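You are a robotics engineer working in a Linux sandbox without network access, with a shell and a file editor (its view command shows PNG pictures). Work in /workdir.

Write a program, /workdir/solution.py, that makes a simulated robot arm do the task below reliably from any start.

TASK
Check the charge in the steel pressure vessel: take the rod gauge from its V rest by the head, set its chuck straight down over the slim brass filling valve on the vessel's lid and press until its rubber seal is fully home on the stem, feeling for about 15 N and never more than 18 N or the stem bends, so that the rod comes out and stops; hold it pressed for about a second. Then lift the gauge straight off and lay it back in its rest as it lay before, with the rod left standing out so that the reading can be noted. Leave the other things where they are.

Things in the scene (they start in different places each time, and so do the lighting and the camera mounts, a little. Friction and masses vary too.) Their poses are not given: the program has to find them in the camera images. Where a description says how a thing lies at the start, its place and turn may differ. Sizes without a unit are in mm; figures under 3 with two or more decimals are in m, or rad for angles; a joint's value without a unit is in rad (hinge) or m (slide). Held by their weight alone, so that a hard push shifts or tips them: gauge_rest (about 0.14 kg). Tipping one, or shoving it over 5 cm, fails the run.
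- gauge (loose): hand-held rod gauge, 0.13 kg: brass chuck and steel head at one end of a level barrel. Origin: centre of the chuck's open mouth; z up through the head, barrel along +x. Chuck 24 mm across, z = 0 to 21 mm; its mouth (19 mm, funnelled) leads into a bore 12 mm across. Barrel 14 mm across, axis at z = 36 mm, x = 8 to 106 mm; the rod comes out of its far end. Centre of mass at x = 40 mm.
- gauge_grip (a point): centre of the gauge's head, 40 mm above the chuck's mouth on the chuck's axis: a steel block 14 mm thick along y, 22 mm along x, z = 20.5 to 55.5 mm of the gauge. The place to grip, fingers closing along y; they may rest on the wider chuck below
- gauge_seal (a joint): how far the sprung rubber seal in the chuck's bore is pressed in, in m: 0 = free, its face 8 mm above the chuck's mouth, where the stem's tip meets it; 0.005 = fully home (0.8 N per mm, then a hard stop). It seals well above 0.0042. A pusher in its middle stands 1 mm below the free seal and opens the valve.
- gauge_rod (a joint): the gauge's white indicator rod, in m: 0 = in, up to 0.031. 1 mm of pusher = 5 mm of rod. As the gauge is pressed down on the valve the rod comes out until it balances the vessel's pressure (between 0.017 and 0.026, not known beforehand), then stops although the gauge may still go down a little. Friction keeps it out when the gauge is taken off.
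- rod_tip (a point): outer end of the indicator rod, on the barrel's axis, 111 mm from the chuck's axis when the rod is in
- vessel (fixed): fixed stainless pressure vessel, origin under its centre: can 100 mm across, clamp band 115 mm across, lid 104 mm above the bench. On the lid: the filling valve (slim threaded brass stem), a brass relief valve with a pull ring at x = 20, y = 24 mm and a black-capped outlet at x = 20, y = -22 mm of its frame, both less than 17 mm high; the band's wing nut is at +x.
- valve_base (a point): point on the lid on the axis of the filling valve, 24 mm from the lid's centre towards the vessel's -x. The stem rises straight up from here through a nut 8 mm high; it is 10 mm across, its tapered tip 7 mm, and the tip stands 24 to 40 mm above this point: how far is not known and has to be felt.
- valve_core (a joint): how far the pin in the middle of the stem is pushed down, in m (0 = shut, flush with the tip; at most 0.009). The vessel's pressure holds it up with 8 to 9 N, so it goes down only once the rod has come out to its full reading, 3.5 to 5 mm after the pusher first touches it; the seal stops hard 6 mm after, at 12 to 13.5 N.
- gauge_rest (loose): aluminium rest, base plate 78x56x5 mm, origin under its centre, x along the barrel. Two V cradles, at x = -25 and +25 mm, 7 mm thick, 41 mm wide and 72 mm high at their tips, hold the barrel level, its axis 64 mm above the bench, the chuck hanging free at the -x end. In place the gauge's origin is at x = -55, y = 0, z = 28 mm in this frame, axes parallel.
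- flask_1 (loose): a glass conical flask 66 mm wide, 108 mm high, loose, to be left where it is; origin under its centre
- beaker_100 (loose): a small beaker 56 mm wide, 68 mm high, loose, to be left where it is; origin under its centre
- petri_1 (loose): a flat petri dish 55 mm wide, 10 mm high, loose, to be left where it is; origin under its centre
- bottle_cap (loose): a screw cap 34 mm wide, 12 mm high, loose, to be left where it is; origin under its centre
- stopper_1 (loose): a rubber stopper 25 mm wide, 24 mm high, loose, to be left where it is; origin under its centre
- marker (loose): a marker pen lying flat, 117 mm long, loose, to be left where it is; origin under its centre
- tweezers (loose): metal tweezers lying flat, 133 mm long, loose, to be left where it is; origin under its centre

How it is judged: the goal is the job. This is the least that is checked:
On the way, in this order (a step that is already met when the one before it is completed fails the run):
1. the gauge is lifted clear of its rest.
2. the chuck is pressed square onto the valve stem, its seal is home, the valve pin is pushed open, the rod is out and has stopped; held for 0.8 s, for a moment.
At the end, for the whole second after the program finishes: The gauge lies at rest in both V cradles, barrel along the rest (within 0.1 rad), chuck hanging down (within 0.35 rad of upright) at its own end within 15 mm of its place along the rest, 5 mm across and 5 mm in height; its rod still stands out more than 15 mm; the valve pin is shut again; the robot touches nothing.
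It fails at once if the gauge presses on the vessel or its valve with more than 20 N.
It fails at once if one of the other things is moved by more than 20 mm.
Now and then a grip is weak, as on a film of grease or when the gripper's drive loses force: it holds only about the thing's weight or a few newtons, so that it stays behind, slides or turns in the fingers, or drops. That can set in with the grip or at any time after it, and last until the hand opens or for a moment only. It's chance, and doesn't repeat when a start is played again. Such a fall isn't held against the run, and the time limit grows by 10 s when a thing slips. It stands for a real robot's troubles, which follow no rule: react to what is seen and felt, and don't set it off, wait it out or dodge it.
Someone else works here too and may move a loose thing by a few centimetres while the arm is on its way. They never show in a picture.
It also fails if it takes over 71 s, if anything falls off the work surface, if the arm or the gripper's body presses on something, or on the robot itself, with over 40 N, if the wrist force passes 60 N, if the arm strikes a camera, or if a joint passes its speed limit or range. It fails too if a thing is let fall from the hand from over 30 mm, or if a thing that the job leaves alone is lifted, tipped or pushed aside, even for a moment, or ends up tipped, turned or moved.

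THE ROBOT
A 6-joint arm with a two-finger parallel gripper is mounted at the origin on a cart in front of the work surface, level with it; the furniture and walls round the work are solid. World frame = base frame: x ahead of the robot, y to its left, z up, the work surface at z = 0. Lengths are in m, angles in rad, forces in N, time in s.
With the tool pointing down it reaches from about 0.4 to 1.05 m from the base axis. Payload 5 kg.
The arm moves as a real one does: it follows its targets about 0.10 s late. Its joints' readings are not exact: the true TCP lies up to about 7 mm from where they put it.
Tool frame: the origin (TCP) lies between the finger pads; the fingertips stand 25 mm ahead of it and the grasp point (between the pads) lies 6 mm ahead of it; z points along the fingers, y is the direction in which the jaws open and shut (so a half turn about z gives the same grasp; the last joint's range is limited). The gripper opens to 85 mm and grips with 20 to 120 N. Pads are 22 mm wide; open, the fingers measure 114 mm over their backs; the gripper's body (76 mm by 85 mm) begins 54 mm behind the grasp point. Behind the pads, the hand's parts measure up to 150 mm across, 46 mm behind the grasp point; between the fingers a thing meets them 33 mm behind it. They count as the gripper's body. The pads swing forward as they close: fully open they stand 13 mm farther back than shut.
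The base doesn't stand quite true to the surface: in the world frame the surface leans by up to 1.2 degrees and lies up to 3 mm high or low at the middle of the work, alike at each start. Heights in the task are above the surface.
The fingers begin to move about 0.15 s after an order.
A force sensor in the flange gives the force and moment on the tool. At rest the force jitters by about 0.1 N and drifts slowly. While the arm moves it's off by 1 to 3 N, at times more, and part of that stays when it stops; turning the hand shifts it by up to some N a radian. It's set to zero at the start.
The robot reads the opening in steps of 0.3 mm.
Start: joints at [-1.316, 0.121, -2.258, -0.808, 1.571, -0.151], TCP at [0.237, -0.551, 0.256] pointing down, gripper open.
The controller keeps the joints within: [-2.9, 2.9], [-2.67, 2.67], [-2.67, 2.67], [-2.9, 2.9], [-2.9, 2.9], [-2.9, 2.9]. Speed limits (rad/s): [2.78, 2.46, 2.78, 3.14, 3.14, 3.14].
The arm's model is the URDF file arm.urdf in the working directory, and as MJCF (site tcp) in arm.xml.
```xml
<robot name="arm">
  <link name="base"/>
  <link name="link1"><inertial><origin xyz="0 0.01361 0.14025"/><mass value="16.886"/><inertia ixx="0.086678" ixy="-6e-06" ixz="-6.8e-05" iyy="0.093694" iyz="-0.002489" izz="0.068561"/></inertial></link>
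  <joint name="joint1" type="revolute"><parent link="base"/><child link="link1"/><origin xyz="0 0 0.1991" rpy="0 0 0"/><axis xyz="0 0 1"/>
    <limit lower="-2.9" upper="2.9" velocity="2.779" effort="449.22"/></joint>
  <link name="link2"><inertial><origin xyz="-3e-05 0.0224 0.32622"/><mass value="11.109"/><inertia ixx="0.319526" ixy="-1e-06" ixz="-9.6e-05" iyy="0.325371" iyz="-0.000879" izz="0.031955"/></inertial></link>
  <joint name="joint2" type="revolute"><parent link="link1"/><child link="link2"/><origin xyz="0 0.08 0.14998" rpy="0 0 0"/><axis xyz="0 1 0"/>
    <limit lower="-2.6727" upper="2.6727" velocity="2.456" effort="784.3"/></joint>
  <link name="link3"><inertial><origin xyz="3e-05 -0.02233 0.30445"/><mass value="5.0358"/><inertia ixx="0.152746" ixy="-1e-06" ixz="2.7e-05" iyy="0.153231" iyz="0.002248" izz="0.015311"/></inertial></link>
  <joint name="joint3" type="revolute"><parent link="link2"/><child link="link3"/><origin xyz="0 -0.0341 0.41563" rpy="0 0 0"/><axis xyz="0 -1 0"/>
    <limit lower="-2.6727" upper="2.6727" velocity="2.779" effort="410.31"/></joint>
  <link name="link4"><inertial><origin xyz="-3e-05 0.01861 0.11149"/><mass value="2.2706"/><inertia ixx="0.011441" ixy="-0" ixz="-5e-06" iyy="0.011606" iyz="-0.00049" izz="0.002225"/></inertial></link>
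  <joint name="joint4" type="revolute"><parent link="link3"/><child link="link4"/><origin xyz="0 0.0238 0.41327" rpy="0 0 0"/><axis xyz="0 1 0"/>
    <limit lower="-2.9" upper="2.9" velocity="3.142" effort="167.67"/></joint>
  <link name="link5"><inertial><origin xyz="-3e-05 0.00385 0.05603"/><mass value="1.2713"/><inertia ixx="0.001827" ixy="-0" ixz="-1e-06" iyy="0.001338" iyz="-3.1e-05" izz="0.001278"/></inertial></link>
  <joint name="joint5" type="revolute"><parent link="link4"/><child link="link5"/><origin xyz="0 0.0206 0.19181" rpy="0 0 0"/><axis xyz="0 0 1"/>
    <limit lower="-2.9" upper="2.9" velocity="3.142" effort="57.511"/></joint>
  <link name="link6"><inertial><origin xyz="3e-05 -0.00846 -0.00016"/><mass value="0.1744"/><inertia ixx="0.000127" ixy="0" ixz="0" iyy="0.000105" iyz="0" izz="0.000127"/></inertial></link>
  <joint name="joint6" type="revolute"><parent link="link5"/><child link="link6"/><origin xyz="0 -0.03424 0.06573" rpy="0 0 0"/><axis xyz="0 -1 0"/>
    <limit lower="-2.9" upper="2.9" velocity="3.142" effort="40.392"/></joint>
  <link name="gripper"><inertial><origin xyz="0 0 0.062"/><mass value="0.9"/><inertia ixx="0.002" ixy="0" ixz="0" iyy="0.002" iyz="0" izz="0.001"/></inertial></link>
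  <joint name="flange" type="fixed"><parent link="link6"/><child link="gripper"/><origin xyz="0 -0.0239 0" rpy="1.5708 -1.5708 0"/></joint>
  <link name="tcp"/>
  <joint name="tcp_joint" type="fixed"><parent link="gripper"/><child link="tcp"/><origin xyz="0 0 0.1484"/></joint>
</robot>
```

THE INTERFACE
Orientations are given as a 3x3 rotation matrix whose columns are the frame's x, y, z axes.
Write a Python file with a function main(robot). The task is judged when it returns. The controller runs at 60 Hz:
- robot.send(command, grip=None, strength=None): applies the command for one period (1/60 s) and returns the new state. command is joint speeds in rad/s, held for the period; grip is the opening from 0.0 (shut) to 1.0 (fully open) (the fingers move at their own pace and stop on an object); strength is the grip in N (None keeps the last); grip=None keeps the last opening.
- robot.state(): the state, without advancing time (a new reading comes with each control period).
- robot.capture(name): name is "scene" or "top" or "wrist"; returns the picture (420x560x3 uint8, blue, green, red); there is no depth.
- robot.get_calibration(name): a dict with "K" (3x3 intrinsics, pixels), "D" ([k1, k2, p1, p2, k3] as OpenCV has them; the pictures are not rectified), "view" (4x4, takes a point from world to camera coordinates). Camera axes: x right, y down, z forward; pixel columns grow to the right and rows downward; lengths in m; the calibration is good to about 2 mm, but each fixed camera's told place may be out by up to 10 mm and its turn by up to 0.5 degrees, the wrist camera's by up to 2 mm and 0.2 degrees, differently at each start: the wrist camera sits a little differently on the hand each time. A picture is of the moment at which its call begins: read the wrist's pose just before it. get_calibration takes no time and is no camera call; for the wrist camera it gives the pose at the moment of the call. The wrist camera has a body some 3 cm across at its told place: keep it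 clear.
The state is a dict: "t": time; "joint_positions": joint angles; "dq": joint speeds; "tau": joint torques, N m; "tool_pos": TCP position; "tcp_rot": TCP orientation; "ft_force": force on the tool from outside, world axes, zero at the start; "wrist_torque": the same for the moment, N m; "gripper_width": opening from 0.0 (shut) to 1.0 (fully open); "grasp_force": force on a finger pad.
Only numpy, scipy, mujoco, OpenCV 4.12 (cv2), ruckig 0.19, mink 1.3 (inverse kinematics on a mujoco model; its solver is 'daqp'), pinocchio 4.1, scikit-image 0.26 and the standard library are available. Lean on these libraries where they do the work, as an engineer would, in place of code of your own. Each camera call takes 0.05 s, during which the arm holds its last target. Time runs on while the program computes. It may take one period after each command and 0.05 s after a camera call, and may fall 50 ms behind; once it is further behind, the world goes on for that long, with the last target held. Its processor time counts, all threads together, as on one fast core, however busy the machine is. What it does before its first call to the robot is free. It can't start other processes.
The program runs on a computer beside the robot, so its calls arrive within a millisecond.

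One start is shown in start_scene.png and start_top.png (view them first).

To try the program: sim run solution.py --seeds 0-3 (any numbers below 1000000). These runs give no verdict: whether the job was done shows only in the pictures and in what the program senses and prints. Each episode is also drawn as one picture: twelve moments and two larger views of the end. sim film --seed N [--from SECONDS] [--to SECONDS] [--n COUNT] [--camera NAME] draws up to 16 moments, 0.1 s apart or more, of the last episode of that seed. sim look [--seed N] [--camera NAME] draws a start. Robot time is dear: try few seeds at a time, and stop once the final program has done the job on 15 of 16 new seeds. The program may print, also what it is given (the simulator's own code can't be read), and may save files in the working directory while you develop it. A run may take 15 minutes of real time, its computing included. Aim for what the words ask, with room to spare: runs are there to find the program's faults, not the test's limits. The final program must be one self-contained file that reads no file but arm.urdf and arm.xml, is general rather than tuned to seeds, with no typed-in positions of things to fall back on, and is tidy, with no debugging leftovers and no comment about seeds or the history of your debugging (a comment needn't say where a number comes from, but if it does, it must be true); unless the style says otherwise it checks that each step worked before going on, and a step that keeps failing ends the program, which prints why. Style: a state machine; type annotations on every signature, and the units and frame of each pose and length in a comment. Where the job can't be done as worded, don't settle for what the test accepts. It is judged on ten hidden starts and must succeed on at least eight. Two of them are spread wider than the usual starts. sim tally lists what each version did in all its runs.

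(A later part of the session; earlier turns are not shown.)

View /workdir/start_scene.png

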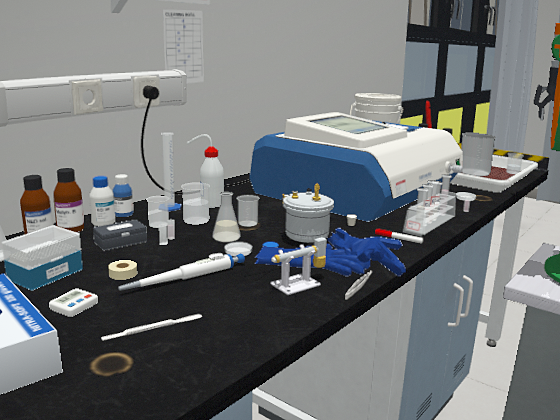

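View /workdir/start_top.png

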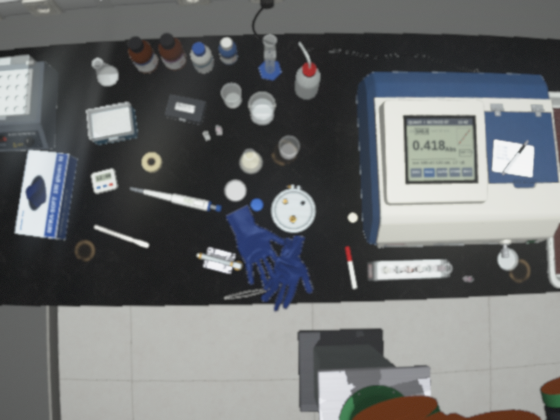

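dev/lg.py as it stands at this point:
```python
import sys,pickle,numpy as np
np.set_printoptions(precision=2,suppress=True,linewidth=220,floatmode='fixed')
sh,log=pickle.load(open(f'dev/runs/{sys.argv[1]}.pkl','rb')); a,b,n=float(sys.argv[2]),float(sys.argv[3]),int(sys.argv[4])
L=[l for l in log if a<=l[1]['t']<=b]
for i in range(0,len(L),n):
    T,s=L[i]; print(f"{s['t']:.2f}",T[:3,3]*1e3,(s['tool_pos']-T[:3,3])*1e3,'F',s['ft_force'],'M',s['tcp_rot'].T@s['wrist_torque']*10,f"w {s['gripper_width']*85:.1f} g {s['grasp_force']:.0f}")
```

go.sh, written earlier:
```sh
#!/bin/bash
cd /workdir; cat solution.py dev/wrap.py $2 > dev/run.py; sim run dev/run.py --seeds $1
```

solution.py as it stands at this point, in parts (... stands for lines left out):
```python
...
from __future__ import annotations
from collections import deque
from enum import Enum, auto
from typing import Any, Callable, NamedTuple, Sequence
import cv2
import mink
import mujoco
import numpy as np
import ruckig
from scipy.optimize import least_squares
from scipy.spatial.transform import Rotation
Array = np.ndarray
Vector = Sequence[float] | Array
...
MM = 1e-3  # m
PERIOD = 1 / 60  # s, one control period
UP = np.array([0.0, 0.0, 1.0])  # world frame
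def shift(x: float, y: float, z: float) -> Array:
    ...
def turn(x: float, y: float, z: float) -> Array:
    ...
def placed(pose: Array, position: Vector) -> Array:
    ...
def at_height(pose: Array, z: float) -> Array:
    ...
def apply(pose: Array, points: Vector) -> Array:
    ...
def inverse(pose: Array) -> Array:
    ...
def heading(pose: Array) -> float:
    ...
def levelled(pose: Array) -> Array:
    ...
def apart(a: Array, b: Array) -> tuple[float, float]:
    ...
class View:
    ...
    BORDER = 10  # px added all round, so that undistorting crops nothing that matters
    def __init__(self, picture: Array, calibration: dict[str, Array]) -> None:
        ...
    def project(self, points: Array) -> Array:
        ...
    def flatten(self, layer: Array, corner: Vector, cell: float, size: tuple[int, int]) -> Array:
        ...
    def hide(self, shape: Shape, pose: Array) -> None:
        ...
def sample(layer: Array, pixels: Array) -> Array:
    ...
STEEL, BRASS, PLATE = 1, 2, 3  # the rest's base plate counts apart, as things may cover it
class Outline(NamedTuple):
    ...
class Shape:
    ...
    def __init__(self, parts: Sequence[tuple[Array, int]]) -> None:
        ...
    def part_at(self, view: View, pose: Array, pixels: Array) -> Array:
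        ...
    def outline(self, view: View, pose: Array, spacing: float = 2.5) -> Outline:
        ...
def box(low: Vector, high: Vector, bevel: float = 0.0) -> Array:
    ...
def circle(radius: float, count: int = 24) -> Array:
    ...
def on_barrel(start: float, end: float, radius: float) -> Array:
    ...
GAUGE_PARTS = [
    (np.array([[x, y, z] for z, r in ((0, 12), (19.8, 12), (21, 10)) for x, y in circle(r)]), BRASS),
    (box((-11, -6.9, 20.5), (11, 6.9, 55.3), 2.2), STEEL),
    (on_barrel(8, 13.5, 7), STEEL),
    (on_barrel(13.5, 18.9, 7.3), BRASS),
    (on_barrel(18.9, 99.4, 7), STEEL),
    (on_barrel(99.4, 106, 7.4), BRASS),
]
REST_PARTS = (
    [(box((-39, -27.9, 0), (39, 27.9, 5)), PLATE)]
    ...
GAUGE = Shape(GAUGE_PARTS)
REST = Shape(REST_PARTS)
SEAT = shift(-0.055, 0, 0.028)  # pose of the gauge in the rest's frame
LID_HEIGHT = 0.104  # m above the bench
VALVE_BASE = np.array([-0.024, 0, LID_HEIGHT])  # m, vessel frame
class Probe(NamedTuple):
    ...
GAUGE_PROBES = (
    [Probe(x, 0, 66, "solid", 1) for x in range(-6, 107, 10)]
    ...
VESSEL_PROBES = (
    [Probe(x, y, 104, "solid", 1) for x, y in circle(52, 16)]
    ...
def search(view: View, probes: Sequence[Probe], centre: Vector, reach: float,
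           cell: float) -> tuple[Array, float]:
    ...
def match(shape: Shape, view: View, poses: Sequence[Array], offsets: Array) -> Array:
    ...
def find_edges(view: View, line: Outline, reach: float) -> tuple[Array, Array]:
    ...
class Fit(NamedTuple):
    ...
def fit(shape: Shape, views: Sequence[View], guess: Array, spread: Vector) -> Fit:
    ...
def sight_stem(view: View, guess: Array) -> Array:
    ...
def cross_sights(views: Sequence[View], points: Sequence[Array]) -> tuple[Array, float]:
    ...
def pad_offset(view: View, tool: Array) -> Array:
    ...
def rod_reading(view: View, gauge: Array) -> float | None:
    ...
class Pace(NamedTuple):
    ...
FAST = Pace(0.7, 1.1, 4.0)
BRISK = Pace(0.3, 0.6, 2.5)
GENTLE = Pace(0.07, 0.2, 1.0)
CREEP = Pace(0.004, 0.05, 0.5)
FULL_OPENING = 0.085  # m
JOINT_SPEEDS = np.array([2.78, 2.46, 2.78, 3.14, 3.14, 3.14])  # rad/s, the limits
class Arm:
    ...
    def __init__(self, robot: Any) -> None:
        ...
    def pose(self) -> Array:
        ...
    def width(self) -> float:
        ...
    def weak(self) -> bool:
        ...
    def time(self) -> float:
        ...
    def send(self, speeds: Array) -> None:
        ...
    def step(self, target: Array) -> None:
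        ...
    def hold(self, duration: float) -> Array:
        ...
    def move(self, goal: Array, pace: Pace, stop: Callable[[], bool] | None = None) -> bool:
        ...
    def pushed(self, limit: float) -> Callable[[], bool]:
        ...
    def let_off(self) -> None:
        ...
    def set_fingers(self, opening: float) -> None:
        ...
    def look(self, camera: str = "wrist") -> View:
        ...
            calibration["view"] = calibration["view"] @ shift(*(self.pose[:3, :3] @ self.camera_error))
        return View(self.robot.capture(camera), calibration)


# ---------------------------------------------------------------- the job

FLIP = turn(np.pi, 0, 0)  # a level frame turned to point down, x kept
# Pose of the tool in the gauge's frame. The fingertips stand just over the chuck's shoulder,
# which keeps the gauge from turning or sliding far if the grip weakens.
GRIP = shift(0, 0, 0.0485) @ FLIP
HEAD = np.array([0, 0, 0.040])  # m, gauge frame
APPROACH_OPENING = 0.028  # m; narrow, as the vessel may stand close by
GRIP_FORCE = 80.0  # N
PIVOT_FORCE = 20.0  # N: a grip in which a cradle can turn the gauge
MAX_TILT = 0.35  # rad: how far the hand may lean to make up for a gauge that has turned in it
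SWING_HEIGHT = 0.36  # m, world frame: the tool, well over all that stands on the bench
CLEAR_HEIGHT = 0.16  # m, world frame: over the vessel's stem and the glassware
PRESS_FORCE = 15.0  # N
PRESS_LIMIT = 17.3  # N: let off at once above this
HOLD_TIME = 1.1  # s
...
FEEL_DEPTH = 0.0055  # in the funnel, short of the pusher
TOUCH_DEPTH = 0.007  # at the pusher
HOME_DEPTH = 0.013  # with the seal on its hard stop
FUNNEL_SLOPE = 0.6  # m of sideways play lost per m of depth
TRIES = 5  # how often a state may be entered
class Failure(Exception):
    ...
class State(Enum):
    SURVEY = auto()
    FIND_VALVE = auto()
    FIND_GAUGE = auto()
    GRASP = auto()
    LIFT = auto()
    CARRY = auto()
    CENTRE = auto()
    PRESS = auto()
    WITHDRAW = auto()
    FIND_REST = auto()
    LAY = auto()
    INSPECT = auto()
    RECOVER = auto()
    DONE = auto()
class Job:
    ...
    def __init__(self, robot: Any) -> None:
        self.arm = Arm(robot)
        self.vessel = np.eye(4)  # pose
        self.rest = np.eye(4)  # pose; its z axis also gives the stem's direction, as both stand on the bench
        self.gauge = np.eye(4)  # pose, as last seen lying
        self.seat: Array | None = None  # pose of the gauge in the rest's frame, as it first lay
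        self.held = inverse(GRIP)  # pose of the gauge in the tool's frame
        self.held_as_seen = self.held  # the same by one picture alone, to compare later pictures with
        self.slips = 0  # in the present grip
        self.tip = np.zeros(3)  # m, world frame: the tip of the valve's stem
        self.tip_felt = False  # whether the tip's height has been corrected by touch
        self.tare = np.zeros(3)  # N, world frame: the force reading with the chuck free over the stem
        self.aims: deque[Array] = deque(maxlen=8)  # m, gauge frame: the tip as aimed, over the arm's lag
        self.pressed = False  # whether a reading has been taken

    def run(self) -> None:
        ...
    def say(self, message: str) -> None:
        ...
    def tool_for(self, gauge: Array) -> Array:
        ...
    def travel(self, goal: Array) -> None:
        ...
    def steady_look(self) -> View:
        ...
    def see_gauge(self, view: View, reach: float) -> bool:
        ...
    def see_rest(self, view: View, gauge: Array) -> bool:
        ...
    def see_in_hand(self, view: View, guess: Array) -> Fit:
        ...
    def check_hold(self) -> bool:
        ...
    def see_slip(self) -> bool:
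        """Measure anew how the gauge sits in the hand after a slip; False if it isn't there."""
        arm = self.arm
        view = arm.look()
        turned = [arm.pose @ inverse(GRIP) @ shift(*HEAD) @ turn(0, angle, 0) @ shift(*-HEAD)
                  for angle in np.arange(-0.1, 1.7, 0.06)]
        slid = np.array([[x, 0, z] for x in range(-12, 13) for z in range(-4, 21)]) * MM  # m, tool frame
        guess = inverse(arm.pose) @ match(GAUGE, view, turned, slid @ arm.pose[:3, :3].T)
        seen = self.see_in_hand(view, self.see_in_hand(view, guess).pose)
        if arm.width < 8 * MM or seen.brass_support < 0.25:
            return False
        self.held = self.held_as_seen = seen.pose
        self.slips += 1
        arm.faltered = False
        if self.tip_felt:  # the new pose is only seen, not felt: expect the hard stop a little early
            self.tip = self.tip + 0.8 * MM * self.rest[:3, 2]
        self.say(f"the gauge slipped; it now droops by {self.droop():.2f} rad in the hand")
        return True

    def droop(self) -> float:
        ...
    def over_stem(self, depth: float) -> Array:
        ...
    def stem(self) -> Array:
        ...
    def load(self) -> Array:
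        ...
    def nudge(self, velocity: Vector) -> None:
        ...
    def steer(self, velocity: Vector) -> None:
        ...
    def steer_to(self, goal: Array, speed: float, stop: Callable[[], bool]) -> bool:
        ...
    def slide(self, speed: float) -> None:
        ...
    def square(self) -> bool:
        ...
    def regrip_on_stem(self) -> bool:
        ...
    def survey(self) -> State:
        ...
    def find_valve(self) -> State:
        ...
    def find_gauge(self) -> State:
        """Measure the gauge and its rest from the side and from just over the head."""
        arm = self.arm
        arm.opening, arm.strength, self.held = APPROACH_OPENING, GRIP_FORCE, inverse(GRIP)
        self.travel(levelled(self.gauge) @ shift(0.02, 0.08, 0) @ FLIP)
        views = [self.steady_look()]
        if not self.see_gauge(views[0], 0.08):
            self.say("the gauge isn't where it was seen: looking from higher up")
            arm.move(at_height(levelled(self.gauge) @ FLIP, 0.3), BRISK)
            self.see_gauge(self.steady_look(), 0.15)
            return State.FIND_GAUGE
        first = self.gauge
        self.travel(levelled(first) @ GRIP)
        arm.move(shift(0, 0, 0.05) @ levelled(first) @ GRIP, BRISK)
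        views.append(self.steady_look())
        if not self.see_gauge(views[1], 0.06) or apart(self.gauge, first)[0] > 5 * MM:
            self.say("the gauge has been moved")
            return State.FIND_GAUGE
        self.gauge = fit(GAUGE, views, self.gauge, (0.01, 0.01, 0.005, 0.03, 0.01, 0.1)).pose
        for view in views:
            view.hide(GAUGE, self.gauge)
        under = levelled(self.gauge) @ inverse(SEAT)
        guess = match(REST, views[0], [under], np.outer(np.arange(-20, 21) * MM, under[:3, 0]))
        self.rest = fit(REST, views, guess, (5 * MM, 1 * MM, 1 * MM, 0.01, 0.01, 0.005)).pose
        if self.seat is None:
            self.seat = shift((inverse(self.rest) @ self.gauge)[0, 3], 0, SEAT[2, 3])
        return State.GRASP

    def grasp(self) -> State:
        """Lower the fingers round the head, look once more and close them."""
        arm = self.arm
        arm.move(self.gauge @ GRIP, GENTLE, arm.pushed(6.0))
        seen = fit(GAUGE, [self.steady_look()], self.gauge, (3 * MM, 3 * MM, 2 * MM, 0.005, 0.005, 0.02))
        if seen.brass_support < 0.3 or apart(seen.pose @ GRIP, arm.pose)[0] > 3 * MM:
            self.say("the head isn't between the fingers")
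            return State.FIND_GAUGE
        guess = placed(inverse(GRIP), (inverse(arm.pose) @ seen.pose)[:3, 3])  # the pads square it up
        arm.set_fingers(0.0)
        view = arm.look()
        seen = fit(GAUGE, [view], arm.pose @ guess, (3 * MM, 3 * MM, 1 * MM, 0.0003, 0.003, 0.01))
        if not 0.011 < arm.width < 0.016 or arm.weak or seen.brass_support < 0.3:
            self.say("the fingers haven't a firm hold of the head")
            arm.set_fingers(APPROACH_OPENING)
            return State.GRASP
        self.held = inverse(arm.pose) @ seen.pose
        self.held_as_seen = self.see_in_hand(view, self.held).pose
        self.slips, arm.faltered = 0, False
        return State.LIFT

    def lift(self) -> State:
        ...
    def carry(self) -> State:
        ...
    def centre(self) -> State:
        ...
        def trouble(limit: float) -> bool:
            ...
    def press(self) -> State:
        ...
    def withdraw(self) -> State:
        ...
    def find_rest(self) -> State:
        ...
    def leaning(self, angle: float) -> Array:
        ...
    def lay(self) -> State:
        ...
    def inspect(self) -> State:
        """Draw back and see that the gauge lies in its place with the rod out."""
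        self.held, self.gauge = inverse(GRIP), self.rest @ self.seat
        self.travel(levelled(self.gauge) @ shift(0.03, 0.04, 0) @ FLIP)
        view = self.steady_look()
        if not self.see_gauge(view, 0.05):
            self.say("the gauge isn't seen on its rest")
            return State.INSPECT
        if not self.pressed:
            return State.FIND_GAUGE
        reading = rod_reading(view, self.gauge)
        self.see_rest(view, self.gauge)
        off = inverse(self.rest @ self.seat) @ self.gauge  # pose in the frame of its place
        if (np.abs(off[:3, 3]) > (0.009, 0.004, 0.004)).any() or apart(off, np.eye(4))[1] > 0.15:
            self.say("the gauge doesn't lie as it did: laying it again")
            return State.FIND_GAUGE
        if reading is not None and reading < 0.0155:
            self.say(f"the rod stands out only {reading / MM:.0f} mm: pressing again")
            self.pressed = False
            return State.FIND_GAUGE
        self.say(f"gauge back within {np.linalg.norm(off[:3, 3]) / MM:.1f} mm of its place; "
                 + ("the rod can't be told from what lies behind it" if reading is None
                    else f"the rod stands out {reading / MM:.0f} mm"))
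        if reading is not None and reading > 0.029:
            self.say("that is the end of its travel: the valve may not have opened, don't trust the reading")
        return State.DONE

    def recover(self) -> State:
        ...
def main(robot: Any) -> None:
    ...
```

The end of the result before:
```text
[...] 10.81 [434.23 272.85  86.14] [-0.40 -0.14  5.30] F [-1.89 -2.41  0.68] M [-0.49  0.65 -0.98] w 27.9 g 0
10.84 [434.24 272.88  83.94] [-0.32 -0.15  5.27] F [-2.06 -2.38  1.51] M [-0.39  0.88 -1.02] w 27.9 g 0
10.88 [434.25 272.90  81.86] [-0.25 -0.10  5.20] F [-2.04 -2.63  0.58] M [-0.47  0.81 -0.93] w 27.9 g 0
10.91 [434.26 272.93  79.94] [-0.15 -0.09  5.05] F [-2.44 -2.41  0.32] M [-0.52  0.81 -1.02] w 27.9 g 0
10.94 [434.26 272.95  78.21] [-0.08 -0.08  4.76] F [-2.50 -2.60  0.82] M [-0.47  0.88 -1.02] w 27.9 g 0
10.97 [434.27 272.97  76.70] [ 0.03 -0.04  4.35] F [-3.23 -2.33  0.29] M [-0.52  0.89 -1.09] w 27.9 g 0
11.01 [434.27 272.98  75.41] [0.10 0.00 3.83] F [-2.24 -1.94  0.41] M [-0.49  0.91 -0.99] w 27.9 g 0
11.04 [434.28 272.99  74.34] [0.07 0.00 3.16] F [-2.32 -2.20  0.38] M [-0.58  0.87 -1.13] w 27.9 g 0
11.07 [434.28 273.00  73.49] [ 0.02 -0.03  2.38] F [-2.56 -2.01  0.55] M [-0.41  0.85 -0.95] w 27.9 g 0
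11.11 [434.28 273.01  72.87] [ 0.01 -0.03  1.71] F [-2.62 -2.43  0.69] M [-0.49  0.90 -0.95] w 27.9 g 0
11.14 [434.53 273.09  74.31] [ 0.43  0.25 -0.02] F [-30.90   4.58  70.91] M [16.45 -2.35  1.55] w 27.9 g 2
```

```bash
cd /workdir && ls dev/tops | head -5; ls dev/tops | wc -l; cat dev/t0.py dev/t1.py dev/lib.py | head -90; grep -n "geom\|mesh" arm.xml | head -20
```

View /workdir/m.png

```text
0.png
1.png
10.png
11.png
12.png
80
import sys,pickle,time; sys.path.insert(0,'.')
from solution import *
for f in('d3','d12'):
    sh,log=pickle.load(open(f'dev/{f}.pkl','rb'))
    t=time.process_time(); v=View(sh[0]['im'],sh[0]['cal']); w,sc=search(v,VESSEL_PROBES,(.6,.3),.4,.003); g,sg=search(v,GAUGE_PROBES,(.6,.3),.4,.003); print(dbg(w),sc,dbg(g),sg,time.process_time()-t)
    vs=[View(s['im'],s['cal']) for s in sh if s['tag']=='v']; ps=[]
    for v in vs:
        t=time.process_time(); w,sc=search(v,VESSEL_PROBES,w[:2,3],.04,.0015); ps.append(sight_stem(v,apply(w,VALVE_BASE)+.032*UP)); print(ps[-1]*1e3,time.process_time()-t)
    for c in ((0,1),(1,2),(0,2),(1,3),(2,3)): p,m=cross_sights([vs[i] for i in c],[ps[i] for i in c]); print(c,(p*1e3).round(2),round(m*1e3,2))
held=inverse(GRIP)
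for s in sh:
    if s['tag']=='h' and s['cam']=='wrist':
        v=View(s['im'],s['cal']); tool=shift(*s['st']['tool_pos']); tool[:3,:3]=s['st']['tcp_rot']
        r=fit(GAUGE,[v],tool@held,(3 * MM, 3 * MM, 3 * MM, 0.003, 0.03, 0.02)); print(dbg(inverse(tool)@r.pose@FLIP),r[1:])
        rest=shift(.6028,.178,.0237)@turn(0,0,np.radians(74.25))@inverse(SEAT); v.hide(GAUGE,r.pose); t=time.process_time()
        grid = np.arange(-24, 25) * 2.5 * MM
        guess = match(REST, v, [shift(.02,-.02,0)@rest @ turn(0, 0, a) for a in np.arange(-5, 6) * 0.08],np.array([[x, y, 0] for x in grid for y in grid]))
        r=fit(REST, [v], guess, (5 * MM, 5 * MM, 0.3 * MM, 0.002, 0.002, 0.05)); print('     rest',dbg(inverse(rest)@r.pose),r[1],time.process_time()-t)
import sys,pickle,time; sys.path.insert(0,'.')
from solution import *
np.set_printoptions(precision=0,suppress=True,linewidth=200)
ims=[]
for f,tip in(('d3',[.5082,.3449,.1335]),('d12',[.4225,.3281,.128])):
    sh,log=pickle.load(open(f'dev/{f}.pkl','rb'))
    for s in sh:
        if s['tag']!='v': continue
        v=View(s['im'],s['cal']); cell=.0002; h=70
        out=[]
        for lay in (v.yellow,v.pale):
          Y=v.flatten(lay,np.array(tip)-[h*cell,h*cell,0],cell,(2*h+1,)*2); res=[]
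          for rad in ((1.5,2.5,3.4),(1.3,2.3,3.1),(1.3,2.2,3.0),(1.2,2.1,2.9)):
            sc=np.zeros_like(Y)
            for d in circle(MM/cell,20):
                pin,ring,rim=(np.roll(Y,-np.round(r*d[::-1]).astype(int),(0,1)) for r in rad)
                sides=np.minimum(pin,rim); sc+=(sides-ring)/(np.maximum(sides,ring)+15)/20
            sc=cv2.GaussianBlur(sc,(0,0),1); _,b,_,p=cv2.minMaxLoc(sc); m=sc.copy(); cv2.circle(m,p,8,-1,-1); res.append(f'{b:.2f}/{m.max():.2f}@{p[0]-h},{p[1]-h}')
          print(res); out.append(cv2.resize(np.clip(Y,0,255).astype(np.uint8),None,fx=1.5,fy=1.5))
        ims.append(np.vstack(out))
cv2.imwrite('m.png',np.hstack(ims))
import numpy as np, mujoco, cv2, pickle
from scipy.spatial.transform import Rotation as Rot
DT=1/60
M=mujoco.MjModel.from_xml_path('arm.xml'); D=mujoco.MjData(M)
def fk(q):
    D.qpos[:]=q; mujoco.mj_kinematics(M,D); mujoco.mj_comPos(M,D)
    return D.site_xpos[0].copy(), D.site_xmat[0].reshape(3,3).copy()
def ik(q,p,R,n=30):
    q=q.copy(); J=np.zeros((6,6))
    for _ in range(n):
        p0,R0=fk(q); e=np.r_[p-p0,Rot.from_matrix(R@R0.T).as_rotvec()]
        if np.abs(e).max()<1e-6: break
        mujoco.mj_jacSite(M,D,J[:3],J[3:],0)
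        d=np.linalg.solve(J,e); q+=d*min(1,0.4/np.abs(d).max())
    return q
def down(y): return np.array([[np.cos(y),np.sin(y),0],[np.sin(y),-np.cos(y),0],[0,0,-1.]])
class A:
    def __init__(s,r): s.r=r; s.s=r.state(); s.q=np.array(s.s['joint_positions']); s.shots=[]; s.log=[]
    def step(s,q,**k): s.s=s.r.send((q-s.q)/DT,**k); s.q=q.copy(); s.log.append((s.q.copy(),s.s))
    def wait(s,t,**k):
        for _ in range(int(t*60)): s.step(s.q,**k)
    def joint(s,q,T):
        q0=s.q.copy(); n=int(T*60)
        for i in range(1,n+1):
            u=i/n; s.step(q0+(q-q0)*u**3*(10-15*u+6*u*u))
    def line(s,p,R,T):
        p0,R0=fk(s.q); w=Rot.from_matrix(R@R0.T).as_rotvec(); n=int(T*60)
        for i in range(1,n+1):
            u=i/n; u=u**3*(10-15*u+6*u*u); s.step(ik(s.q,p0+(np.array(p)-p0)*u,Rot.from_rotvec(w*u).as_matrix()@R0))
    def shot(s,n,tag):
        c=s.r.get_calibration(n); st=s.r.state(); im=s.r.capture(n); s.shots.append(dict(tag=tag,cam=n,cal=c,st=st,im=im)); return s.shots[-1]
def unproj(c,uv,z):
    x=cv2.undistortPoints(np.array([[uv]],float),c['K'],c['D'])[0,0]; T=np.linalg.inv(c['view']); d=T[:3,:3]@np.r_[x,1]
    return T[:3,3]+d*(z-T[2,3])/d[2]
import cv2,numpy as np,pickle,sys,time
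class View:
    def __init__(s,im,cal):
        s.K=cal['K']; s.V=cal['view']; s.im=cv2.undistort(im,s.K,cal['D'])
        b,g,r=cv2.split(s.im.astype(np.float32))
        s.y=np.maximum(np.minimum(r,1.35*g)-b,0); s.l=np.minimum(r,g)
        s.brass=np.clip((s.y/(r+30)-.06)/.2,0,1); s.solid=np.clip((s.l-55)/40,0,1)
    def proj(s,p):
        c=(p@s.V[:3,:3].T+s.V[:3,3])@s.K.T; return c[...,:2]/c[...,2:]
def search(v,probes,lo,hi,cell,yaws):
    pad=int(max(np.hypot(p[0],p[1]) for p in probes)*1e-3/cell)+2
    nx,ny=((np.array(hi)-lo)/cell).astype(int)+1
    P=v.K@v.V[:3]; L={}
    for x,y,z,ch,w in probes:
        if (z,ch) not in L:
            G=np.array([[cell,0,lo[0]-pad*cell],[0,cell,lo[1]-pad*cell],[0,0,z*1e-3],[0,0,1]])
            L[z,ch]=cv2.warpPerspective(getattr(v,ch),P@G,(nx+2*pad,ny+2*pad),flags=cv2.INTER_LINEAR|cv2.WARP_INVERSE_MAP)
```

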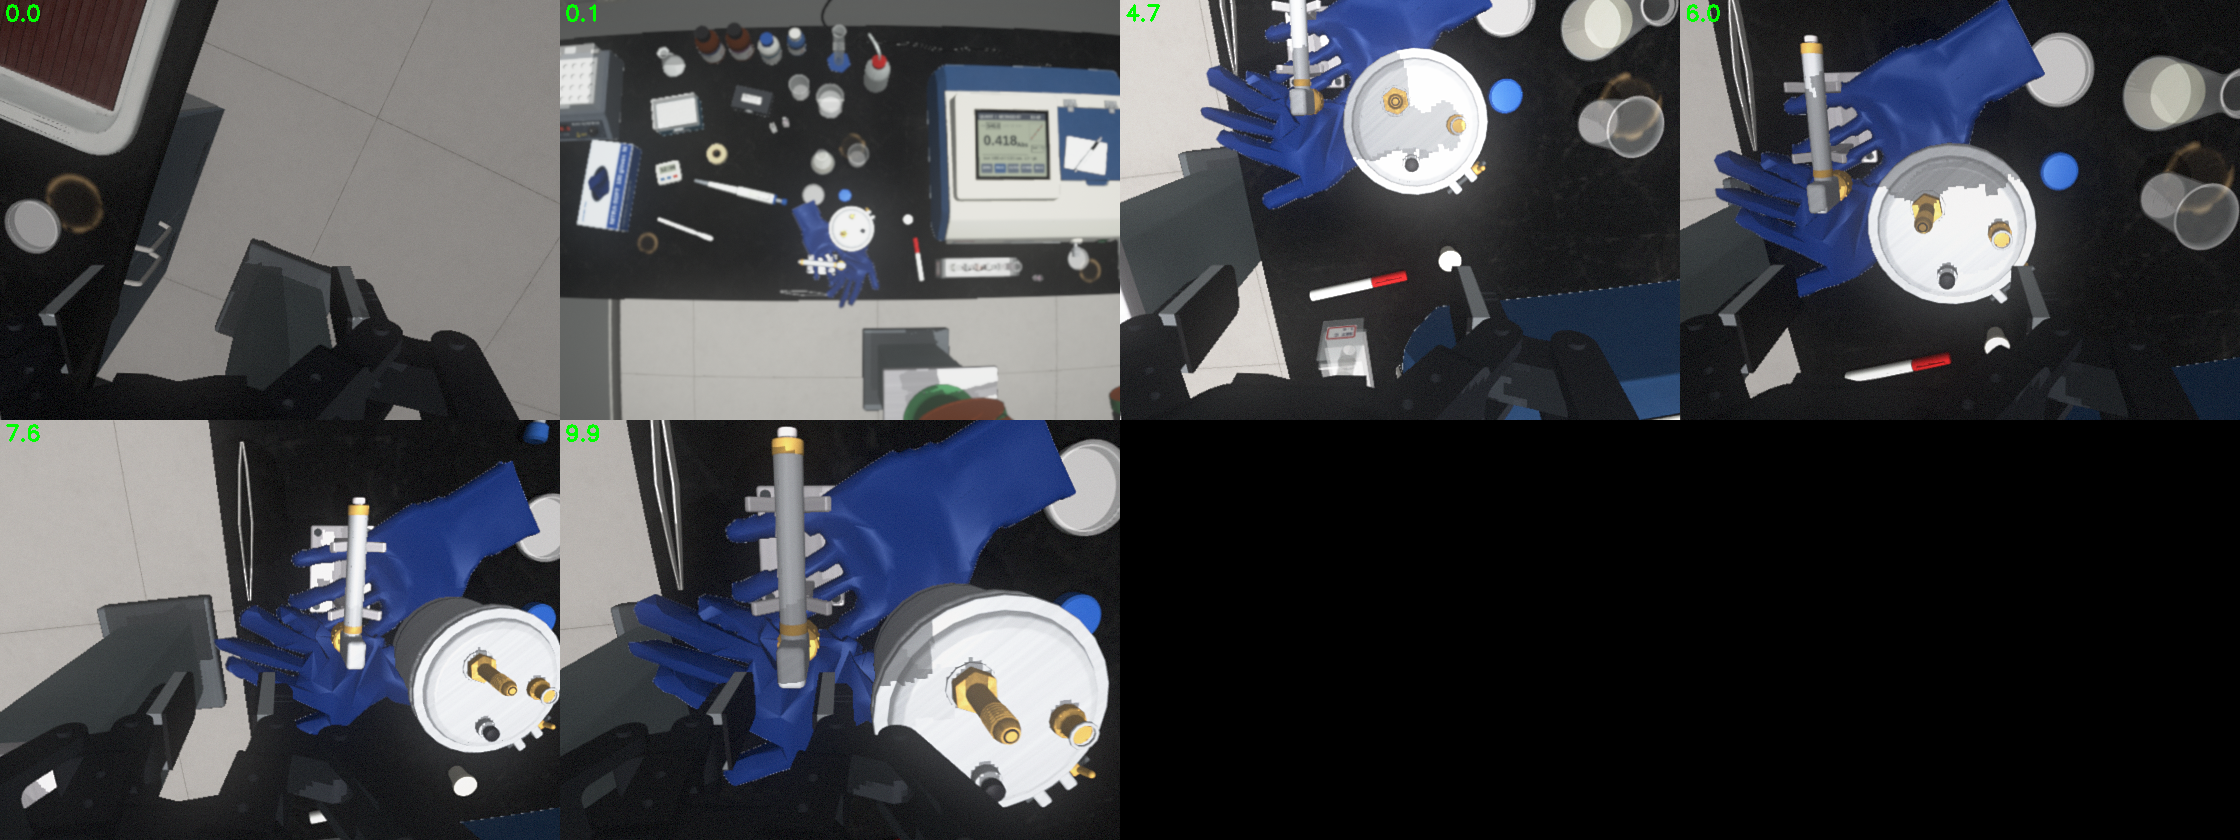

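```bash
cd /workdir && cat > dev/clr.py <<'E'
import sys,pickle; sys.path.insert(0,'.')
from solution import *
sh,log=pickle.load(open('dev/runs/8577.pkl','rb')); cal=sh[1]['cal']
out=[]
for k in range(80):
    im=cv2.imread(f'dev/tops/{k}.png')
    if im.shape[0]!=420: im=cv2.resize(im,(560,420),interpolation=cv2.INTER_AREA)
    v=View(im,cal); w,s1=search(v,VESSEL_PROBES,(.6,.3),.4,.003); g,s2=search(v,GAUGE_PROBES,(.6,.3),.4,.003)
    r=inverse(g)@w; out.append((np.hypot(*r[:2,3])*1e3,k,r[0,3]*1e3,r[1,3]*1e3,np.degrees(heading(r)),np.degrees(heading(g)),np.degrees(heading(w)),*(w[:2,3]*1e3),*(g[:2,3]*1e3)))
out=np.array(sorted(out)); np.set_printoptions(suppress=True,precision=0,linewidth=200,threshold=99999); print(out[:22]); print(out.min(0),out.max(0)); np.save('dev/clr.npy',out)
# linkage
ims=[]
for s in (sh[0],sh[5]):
    v=View(s['im'],s['cal']); tool=shift(*s['st']['tool_pos']); tool[:3,:3]=s['st']['tcp_rot']
    if s is sh[0]: e=pad_offset(v,tool); print(e); print((inverse(tool)@inverse(v.from_world))[:3,3]*1e3)
    v.from_world=v.from_world@shift(*(tool[:3,:3]@e))
    und=cv2.undistort(s['im'],s['cal']['K'],s['cal']['D'])
    for x in (0.0135,):
        Y,Z=np.meshgrid(np.arange(0,85,.125),np.arange(-60,30,.125)); P=np.stack([0*Y+x,Y*MM,Z*MM],-1)
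        px=(v.project(apply(tool,P))-10).astype(np.float32)
        o=cv2.remap(und,px,None,cv2.INTER_LINEAR); o=(255*(o/255.)**.5).astype(np.uint8)
        for y in range(0,85,10): cv2.line(o,(y*8,0),(y*8,720),(0,255,0),1); cv2.putText(o,str(y),(y*8+2,12),0,.4,(0,255,255))
        for z in range(-60,30,10): cv2.line(o,(0,(z+60)*8),(680,(z+60)*8),(0,255,0),1); cv2.putText(o,str(z),(2,(z+60)*8+12),0,.4,(0,255,255))
        ims.append(o)
cv2.imwrite('m.png',np.hstack(ims))
E
python dev/clr.py
```

View /workdir/m.png

```text
[[  97.   46.  -96.   13.  -80.  105.   25.  572.  170.  560.  266.]
 [  97.   68.  -96.  -15.  -75.   90.   15.  587.  218.  572.  314.]
 [ 100.   15.  -19.  -98. -140.   85.  -55.  533.  254.  437.  281.]
 [ 112.   38.  -12. -111.  -95.   90.   -5.  557.  212.  446.  224.]
 [ 114.   10. -114.    3. -135.  110.  -25.  602.  167.  566.  275.]
 [ 114.   49.   45.  105.  -75.  110.   35.  509.  275.  623.  269.]
 [ 115.    8.  -45. -106.  -45.   85.   40.  611.  254.  509.  308.]
 [ 120.   70.   15. -119.  -35.   70.   35.  515.  296.  398.  323.]
 [ 120.   75. -101.   65.  -80.  110.   30.  557.  209.  584.  326.]
 [ 127.    0. -127.   -0. -125.  105.  -20.  524.  176.  491.  299.]
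 [ 134.    1.   66.  117.  -35.   90.   55.  440.  323.  557.  257.]
 [ 136.   34. -113.   76. -100.  110.   10.  542.  179.  575.  311.]
 [ 139.   36. -138.   18.  -95.  105.   10.  593.  170.  575.  308.]
 [ 145.   25. -137.  -47. -110.  105.   -5.  512.  251.  431.  371.]
 [ 147.   76. -135.  -56. -105.  110.    5.  668.  224.  569.  332.]
 [ 147.   58.  102.  105.  -75.   75.    0.  464.  428.  539.  302.]
 [ 149.    7.  106.  105. -140.  105.  -35.  533.  356.  662.  281.]
 [ 153.   57. -147.  -41. -100.  100.    0.  518.  224.  452.  362.]
 [ 164.   23. -106. -125.  -95.   80.  -15.  593.  191.  488.  317.]
 [ 169.    4. -125. -114.  -95.   75.  -20.  533.  167.  455.  317.]
 [ 171.   20.  144.  -93. -125.  120.   -5.  608.  335.  599.  164.]
 [ 172.   48. -169.   30.  -80.   95.   15.  518.  134.  533.  305.]]
[  97.    0. -301. -229. -175.   65.  -65.  401.  131.  398.   74.] [458.  79. 374. 312. -30. 120.  65. 680. 533. 677. 449.]
[ 0. -0. -0.]
[  73.   23. -117.]
```

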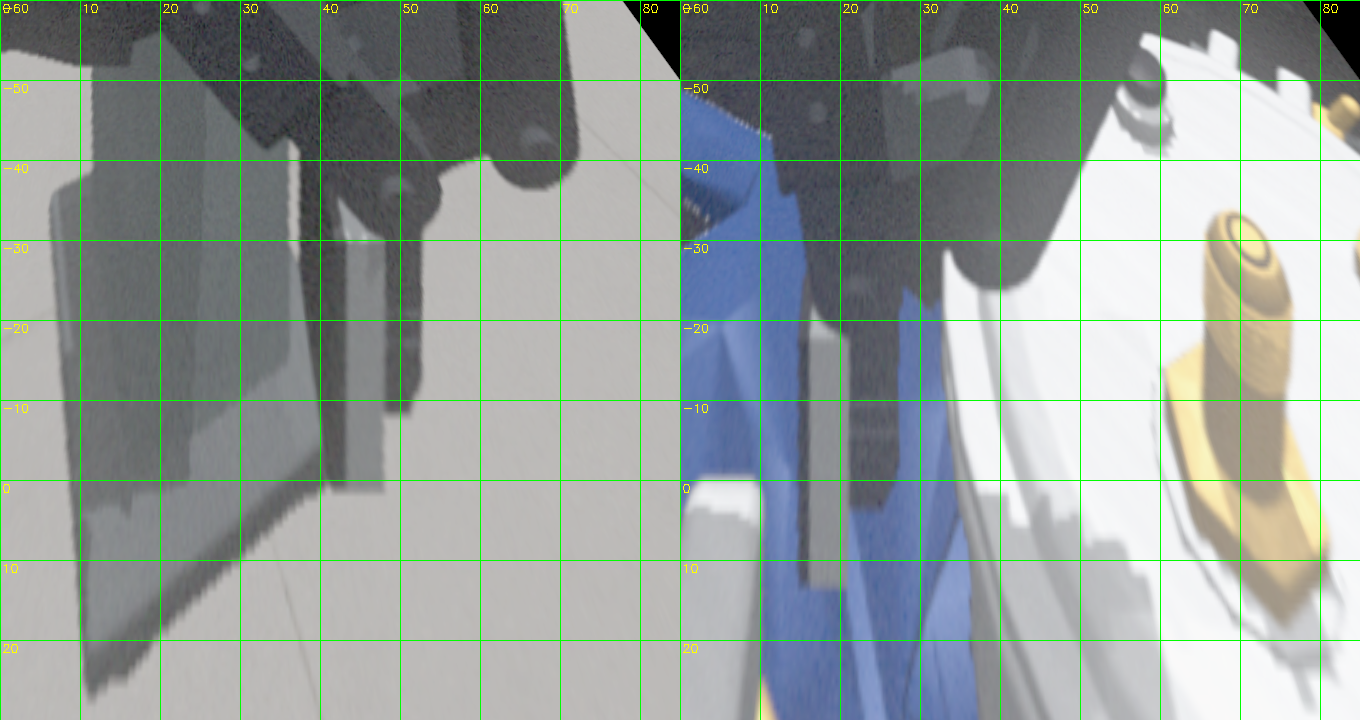

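```bash
cd /workdir && python - <<'E'
s=open('solution.py').read()
def rep(a,b,n=1):
    global s
    assert s.count(a)==n,(a,s.count(a))
    s=s.replace(a,b)
rep('''# Pose of the tool in the gauge's frame. The fingertips stand just over the chuck's shoulder,
# which keeps the gauge from turning or sliding far if the grip weakens.
GRIP = shift(0, 0, 0.0485) @ FLIP
''','''# Poses of the tool in the gauge's frame. In the low grip the fingertips stand just over the chuck's
# shoulder, which keeps the gauge from turning or sliding far if the grip weakens. In the high grip
# the fingers' knuckles stay above the lid of a vessel that stands close by.
LOW_GRIP = shift(0, 0, 0.0485) @ FLIP
HIGH_GRIP = shift(0, 0, 0.058) @ FLIP
KNUCKLES = np.array([[0, -0.046, -0.026], [0, 0.046, -0.026]])  # m, tool frame, at the approach opening
VESSEL_REACH = 0.08  # m from its axis: band and wing nut, with a margin
''')
rep('''        self.held = inverse(GRIP)  # pose of the gauge in the tool's frame
''','''        self.grip = LOW_GRIP  # pose of the tool in the gauge's frame, as planned
        self.held = inverse(self.grip)  # pose of the gauge in the tool's frame
''')
rep('''        turned = [arm.pose @ inverse(GRIP) @ shift''','''        turned = [arm.pose @ inverse(LOW_GRIP) @ shift''')
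rep("for z in range(-4, 21)]","for z in range(-4, 25)]")
rep("arm.opening, arm.strength, self.held = APPROACH_OPENING, GRIP_FORCE, inverse(GRIP)","arm.opening, arm.strength, self.held = APPROACH_OPENING, GRIP_FORCE, inverse(LOW_GRIP)")
rep('''        self.travel(levelled(first) @ GRIP)
        arm.move(shift(0, 0, 0.05) @ levelled(first) @ GRIP, BRISK)
''','''        self.travel(levelled(first) @ LOW_GRIP)
        arm.move(shift(0, 0, 0.05) @ levelled(first) @ LOW_GRIP, BRISK)
''')
rep('''        arm.move(self.gauge @ GRIP, GENTLE, arm.pushed(6.0))
''','''        room = np.linalg.norm((apply(self.gauge @ LOW_GRIP, KNUCKLES) - self.vessel[:3, 3])[:, :2], axis=1)
        grip = LOW_GRIP if room.min() > VESSEL_REACH else HIGH_GRIP
        arm.move(self.gauge @ grip, GENTLE, arm.pushed(6.0))
''')
rep("apart(seen.pose @ GRIP, arm.pose)","apart(seen.pose @ grip, arm.pose)")
rep("guess = placed(inverse(GRIP),","guess = placed(inverse(grip),")
rep("self.held, self.gauge = inverse(GRIP), self.rest","self.held, self.gauge = inverse(LOW_GRIP), self.rest")
rep('''        self.grip = LOW_GRIP  # pose of the tool in the gauge's frame, as planned
        self.held = inverse(self.grip)''','''        self.held = inverse(LOW_GRIP)''')
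open('solution.py','w').write(s)
E
grep -n "[^_]GRIP[^_]" solution.py; python dev/lg.py 5979 12.3 13.6 4; dev/go.sh 15,68
```

```text
12.31 [521.03  74.37  72.85] [ 0.80 -0.04  1.01] F [-0.20 -2.33  4.43] M [ 1.20  0.65 -0.00] w 12.9 g 79
12.38 [521.03  74.37  72.85] [ 0.83 -0.05  0.99] F [-0.49 -2.28  4.89] M [ 2.34  0.81 -0.30] w 12.9 g 79
12.44 [521.03  74.37  72.85] [ 0.84 -0.06  0.94] F [-0.94 -2.58  6.38] M [ 2.60  0.62 -0.31] w 12.9 g 79
12.56 [521.03  74.37  72.87] [ 0.77 -0.07  0.73] F [ 1.08 -2.07  1.05] M [-0.94 -0.34  0.29] w 13.7 g 18
12.62 [521.03  74.37  73.11] [ 0.69 -0.05  0.37] F [ 1.09 -1.63  0.50] M [-1.18  0.13  0.39] w 14.0 g 3
12.69 [521.03  74.37  73.87] [ 0.70 -0.06 -0.38] F [ 0.86 -1.98  0.11] M [-0.74 -0.03  0.14] w 14.0 g 3
12.76 [521.03  74.37  75.20] [ 0.54 -0.06 -1.80] F [ 1.11 -1.51  0.08] M [-1.30 -0.13  0.53] w 14.0 g 3
12.82 [521.03  74.37  76.83] [ 0.39 -0.06 -3.09] F [ 1.34 -1.64 -0.50] M [-0.92  0.01  0.41] w 14.0 g 3
12.89 [521.03  74.37  78.46] [ 0.75 -0.04 -3.15] F [ 0.27 -1.25 -0.19] M [ 0.99 -0.02 -0.19] w 14.0 g 3
12.96 [521.03  74.37  79.80] [ 1.26 -0.06 -2.04] F [ 1.23 -1.87 -1.68] M [-0.16 -0.46  0.08] w 12.6 g 84
13.03 [521.03  74.37  80.57] [ 1.53 -0.08 -0.29] F [ 1.13 -1.65 -1.56] M [-0.07 -0.57  0.16] w 12.6 g 84
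13.09 [521.03  74.37  80.82] [ 1.66 -0.07  1.46] F [ 0.80 -2.33 -1.53] M [-0.09 -0.52  0.16] w 12.6 g 84
13.16 [521.03  74.37  80.85] [ 1.70 -0.07  2.37] F [ 1.23 -1.63 -1.56] M [-0.06 -0.49  0.21] w 12.6 g 84
13.22 [521.03  74.37  80.85] [ 1.54 -0.07  2.22] F [ 0.97 -1.64 -2.05] M [-0.11 -0.60  0.14] w 12.6 g 84
13.29 [521.03  74.37  80.85] [ 1.19 -0.06  1.58] F [ 0.90 -1.90 -1.74] M [-0.01 -0.56  0.17] w 12.6 g 84
13.41 [521.03  74.37  80.84] [ 0.55 -0.04  0.39] F [ 1.17 -2.03 -1.69] M [-0.11 -0.54  0.15] w 12.6 g 84
13.47 [521.03  74.37  80.72] [ 0.42 -0.03  0.21] F [ 1.04 -1.85 -1.40] M [-0.10 -0.57  0.20] w 12.6 g 84
13.54 [521.03  74.37  80.47] [ 0.32 -0.05  0.33] F [ 0.74 -2.05 -1.24] M [-0.16 -0.55  0.23] w 12.6 g 84
seed 15: ran (45.77 s, 1.42 s of it while the program computed)
  peaks (forces smoothed over 0.04 s; joint_speed as a share of its limit): {'wrist_N': 13.31, 'joint_speed': 0.62}
  printed:
    tag 8577
      3.4 s     [survey] [ 0.6 -1.8 -0.9]
      6.0 s     [find_valve] [515.1 267.1 138.4]
      9.9 s     [find_gauge] [433.4, 272.9, 23.4, 1.0, 0.3, 85.0][-52.0, 0.2, 28.1, 0.3, -0.4, -0.0]
     11.9 s     [grasp] [-0.2, 0.1, 58.8, 0.0, -0.1, -0.2]
     22.9 s     [centre] [515.6 266.8 138.4]
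     30.1 s  seal home, held at 14.8 N (at most 14.9 N)
     30.1 s     [press] [-0.11  0.5  13.5 ]
     35.5 s     [find_rest] [437.6, 324.0, -5.4, 0.7, 0.7, 85.2]
     44.0 s  gauge back within 0.4 mm of its place; the rod stands out 18 mm
     44.0 s     [inspect] [437.8, 323.9, -5.4, 0.7, 0.7, 85.1][0.1, -0.3, -0.2, -0.2, -0.3, -0.1]
seed 68: ran (45.61 s, 1.49 s of it while the program computed)
  peaks (forces smoothed over 0.04 s; joint_speed as a share of its limit): {'wrist_N': 13.5, 'joint_speed': 0.55}
  printed:
    tag 1922
      3.4 s     [survey] [ 0.5 -0.2  0.1]
      6.1 s     [find_valve] [589.6 189.9 132.3]
      9.9 s     [find_gauge] [595.3, 293.9, 22.1, 0.9, 0.5, 93.4][-57.1, -0.0, 28.6, 0.0, 0.2, 0.1]
     12.0 s     [grasp] [-0.2, 0.1, 49.2, 0.0, -0.0, -0.3]
     22.5 s     [centre] [590.  189.3 132.3]
     29.8 s  seal home, held at 14.7 N (at most 14.9 N)
     29.8 s     [press] [ 0.05  0.16 13.55]
     35.0 s     [find_rest] [591.7, 351.0, -6.8, 0.9, 0.3, 93.8]
     43.9 s  gauge back within 0.7 mm of its place; the rod stands out 20 mm
     43.9 s     [inspect] [592.3, 350.8, -6.9, 0.9, 0.3, 93.9][0.5, -0.4, 0.2, -0.3, 0.1, 0.1]
seed 15 drawn, picture: /workdir/pics/film_27_15.png
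seed 68 drawn, picture: /workdir/pics/film_27_68.png
2 run
```

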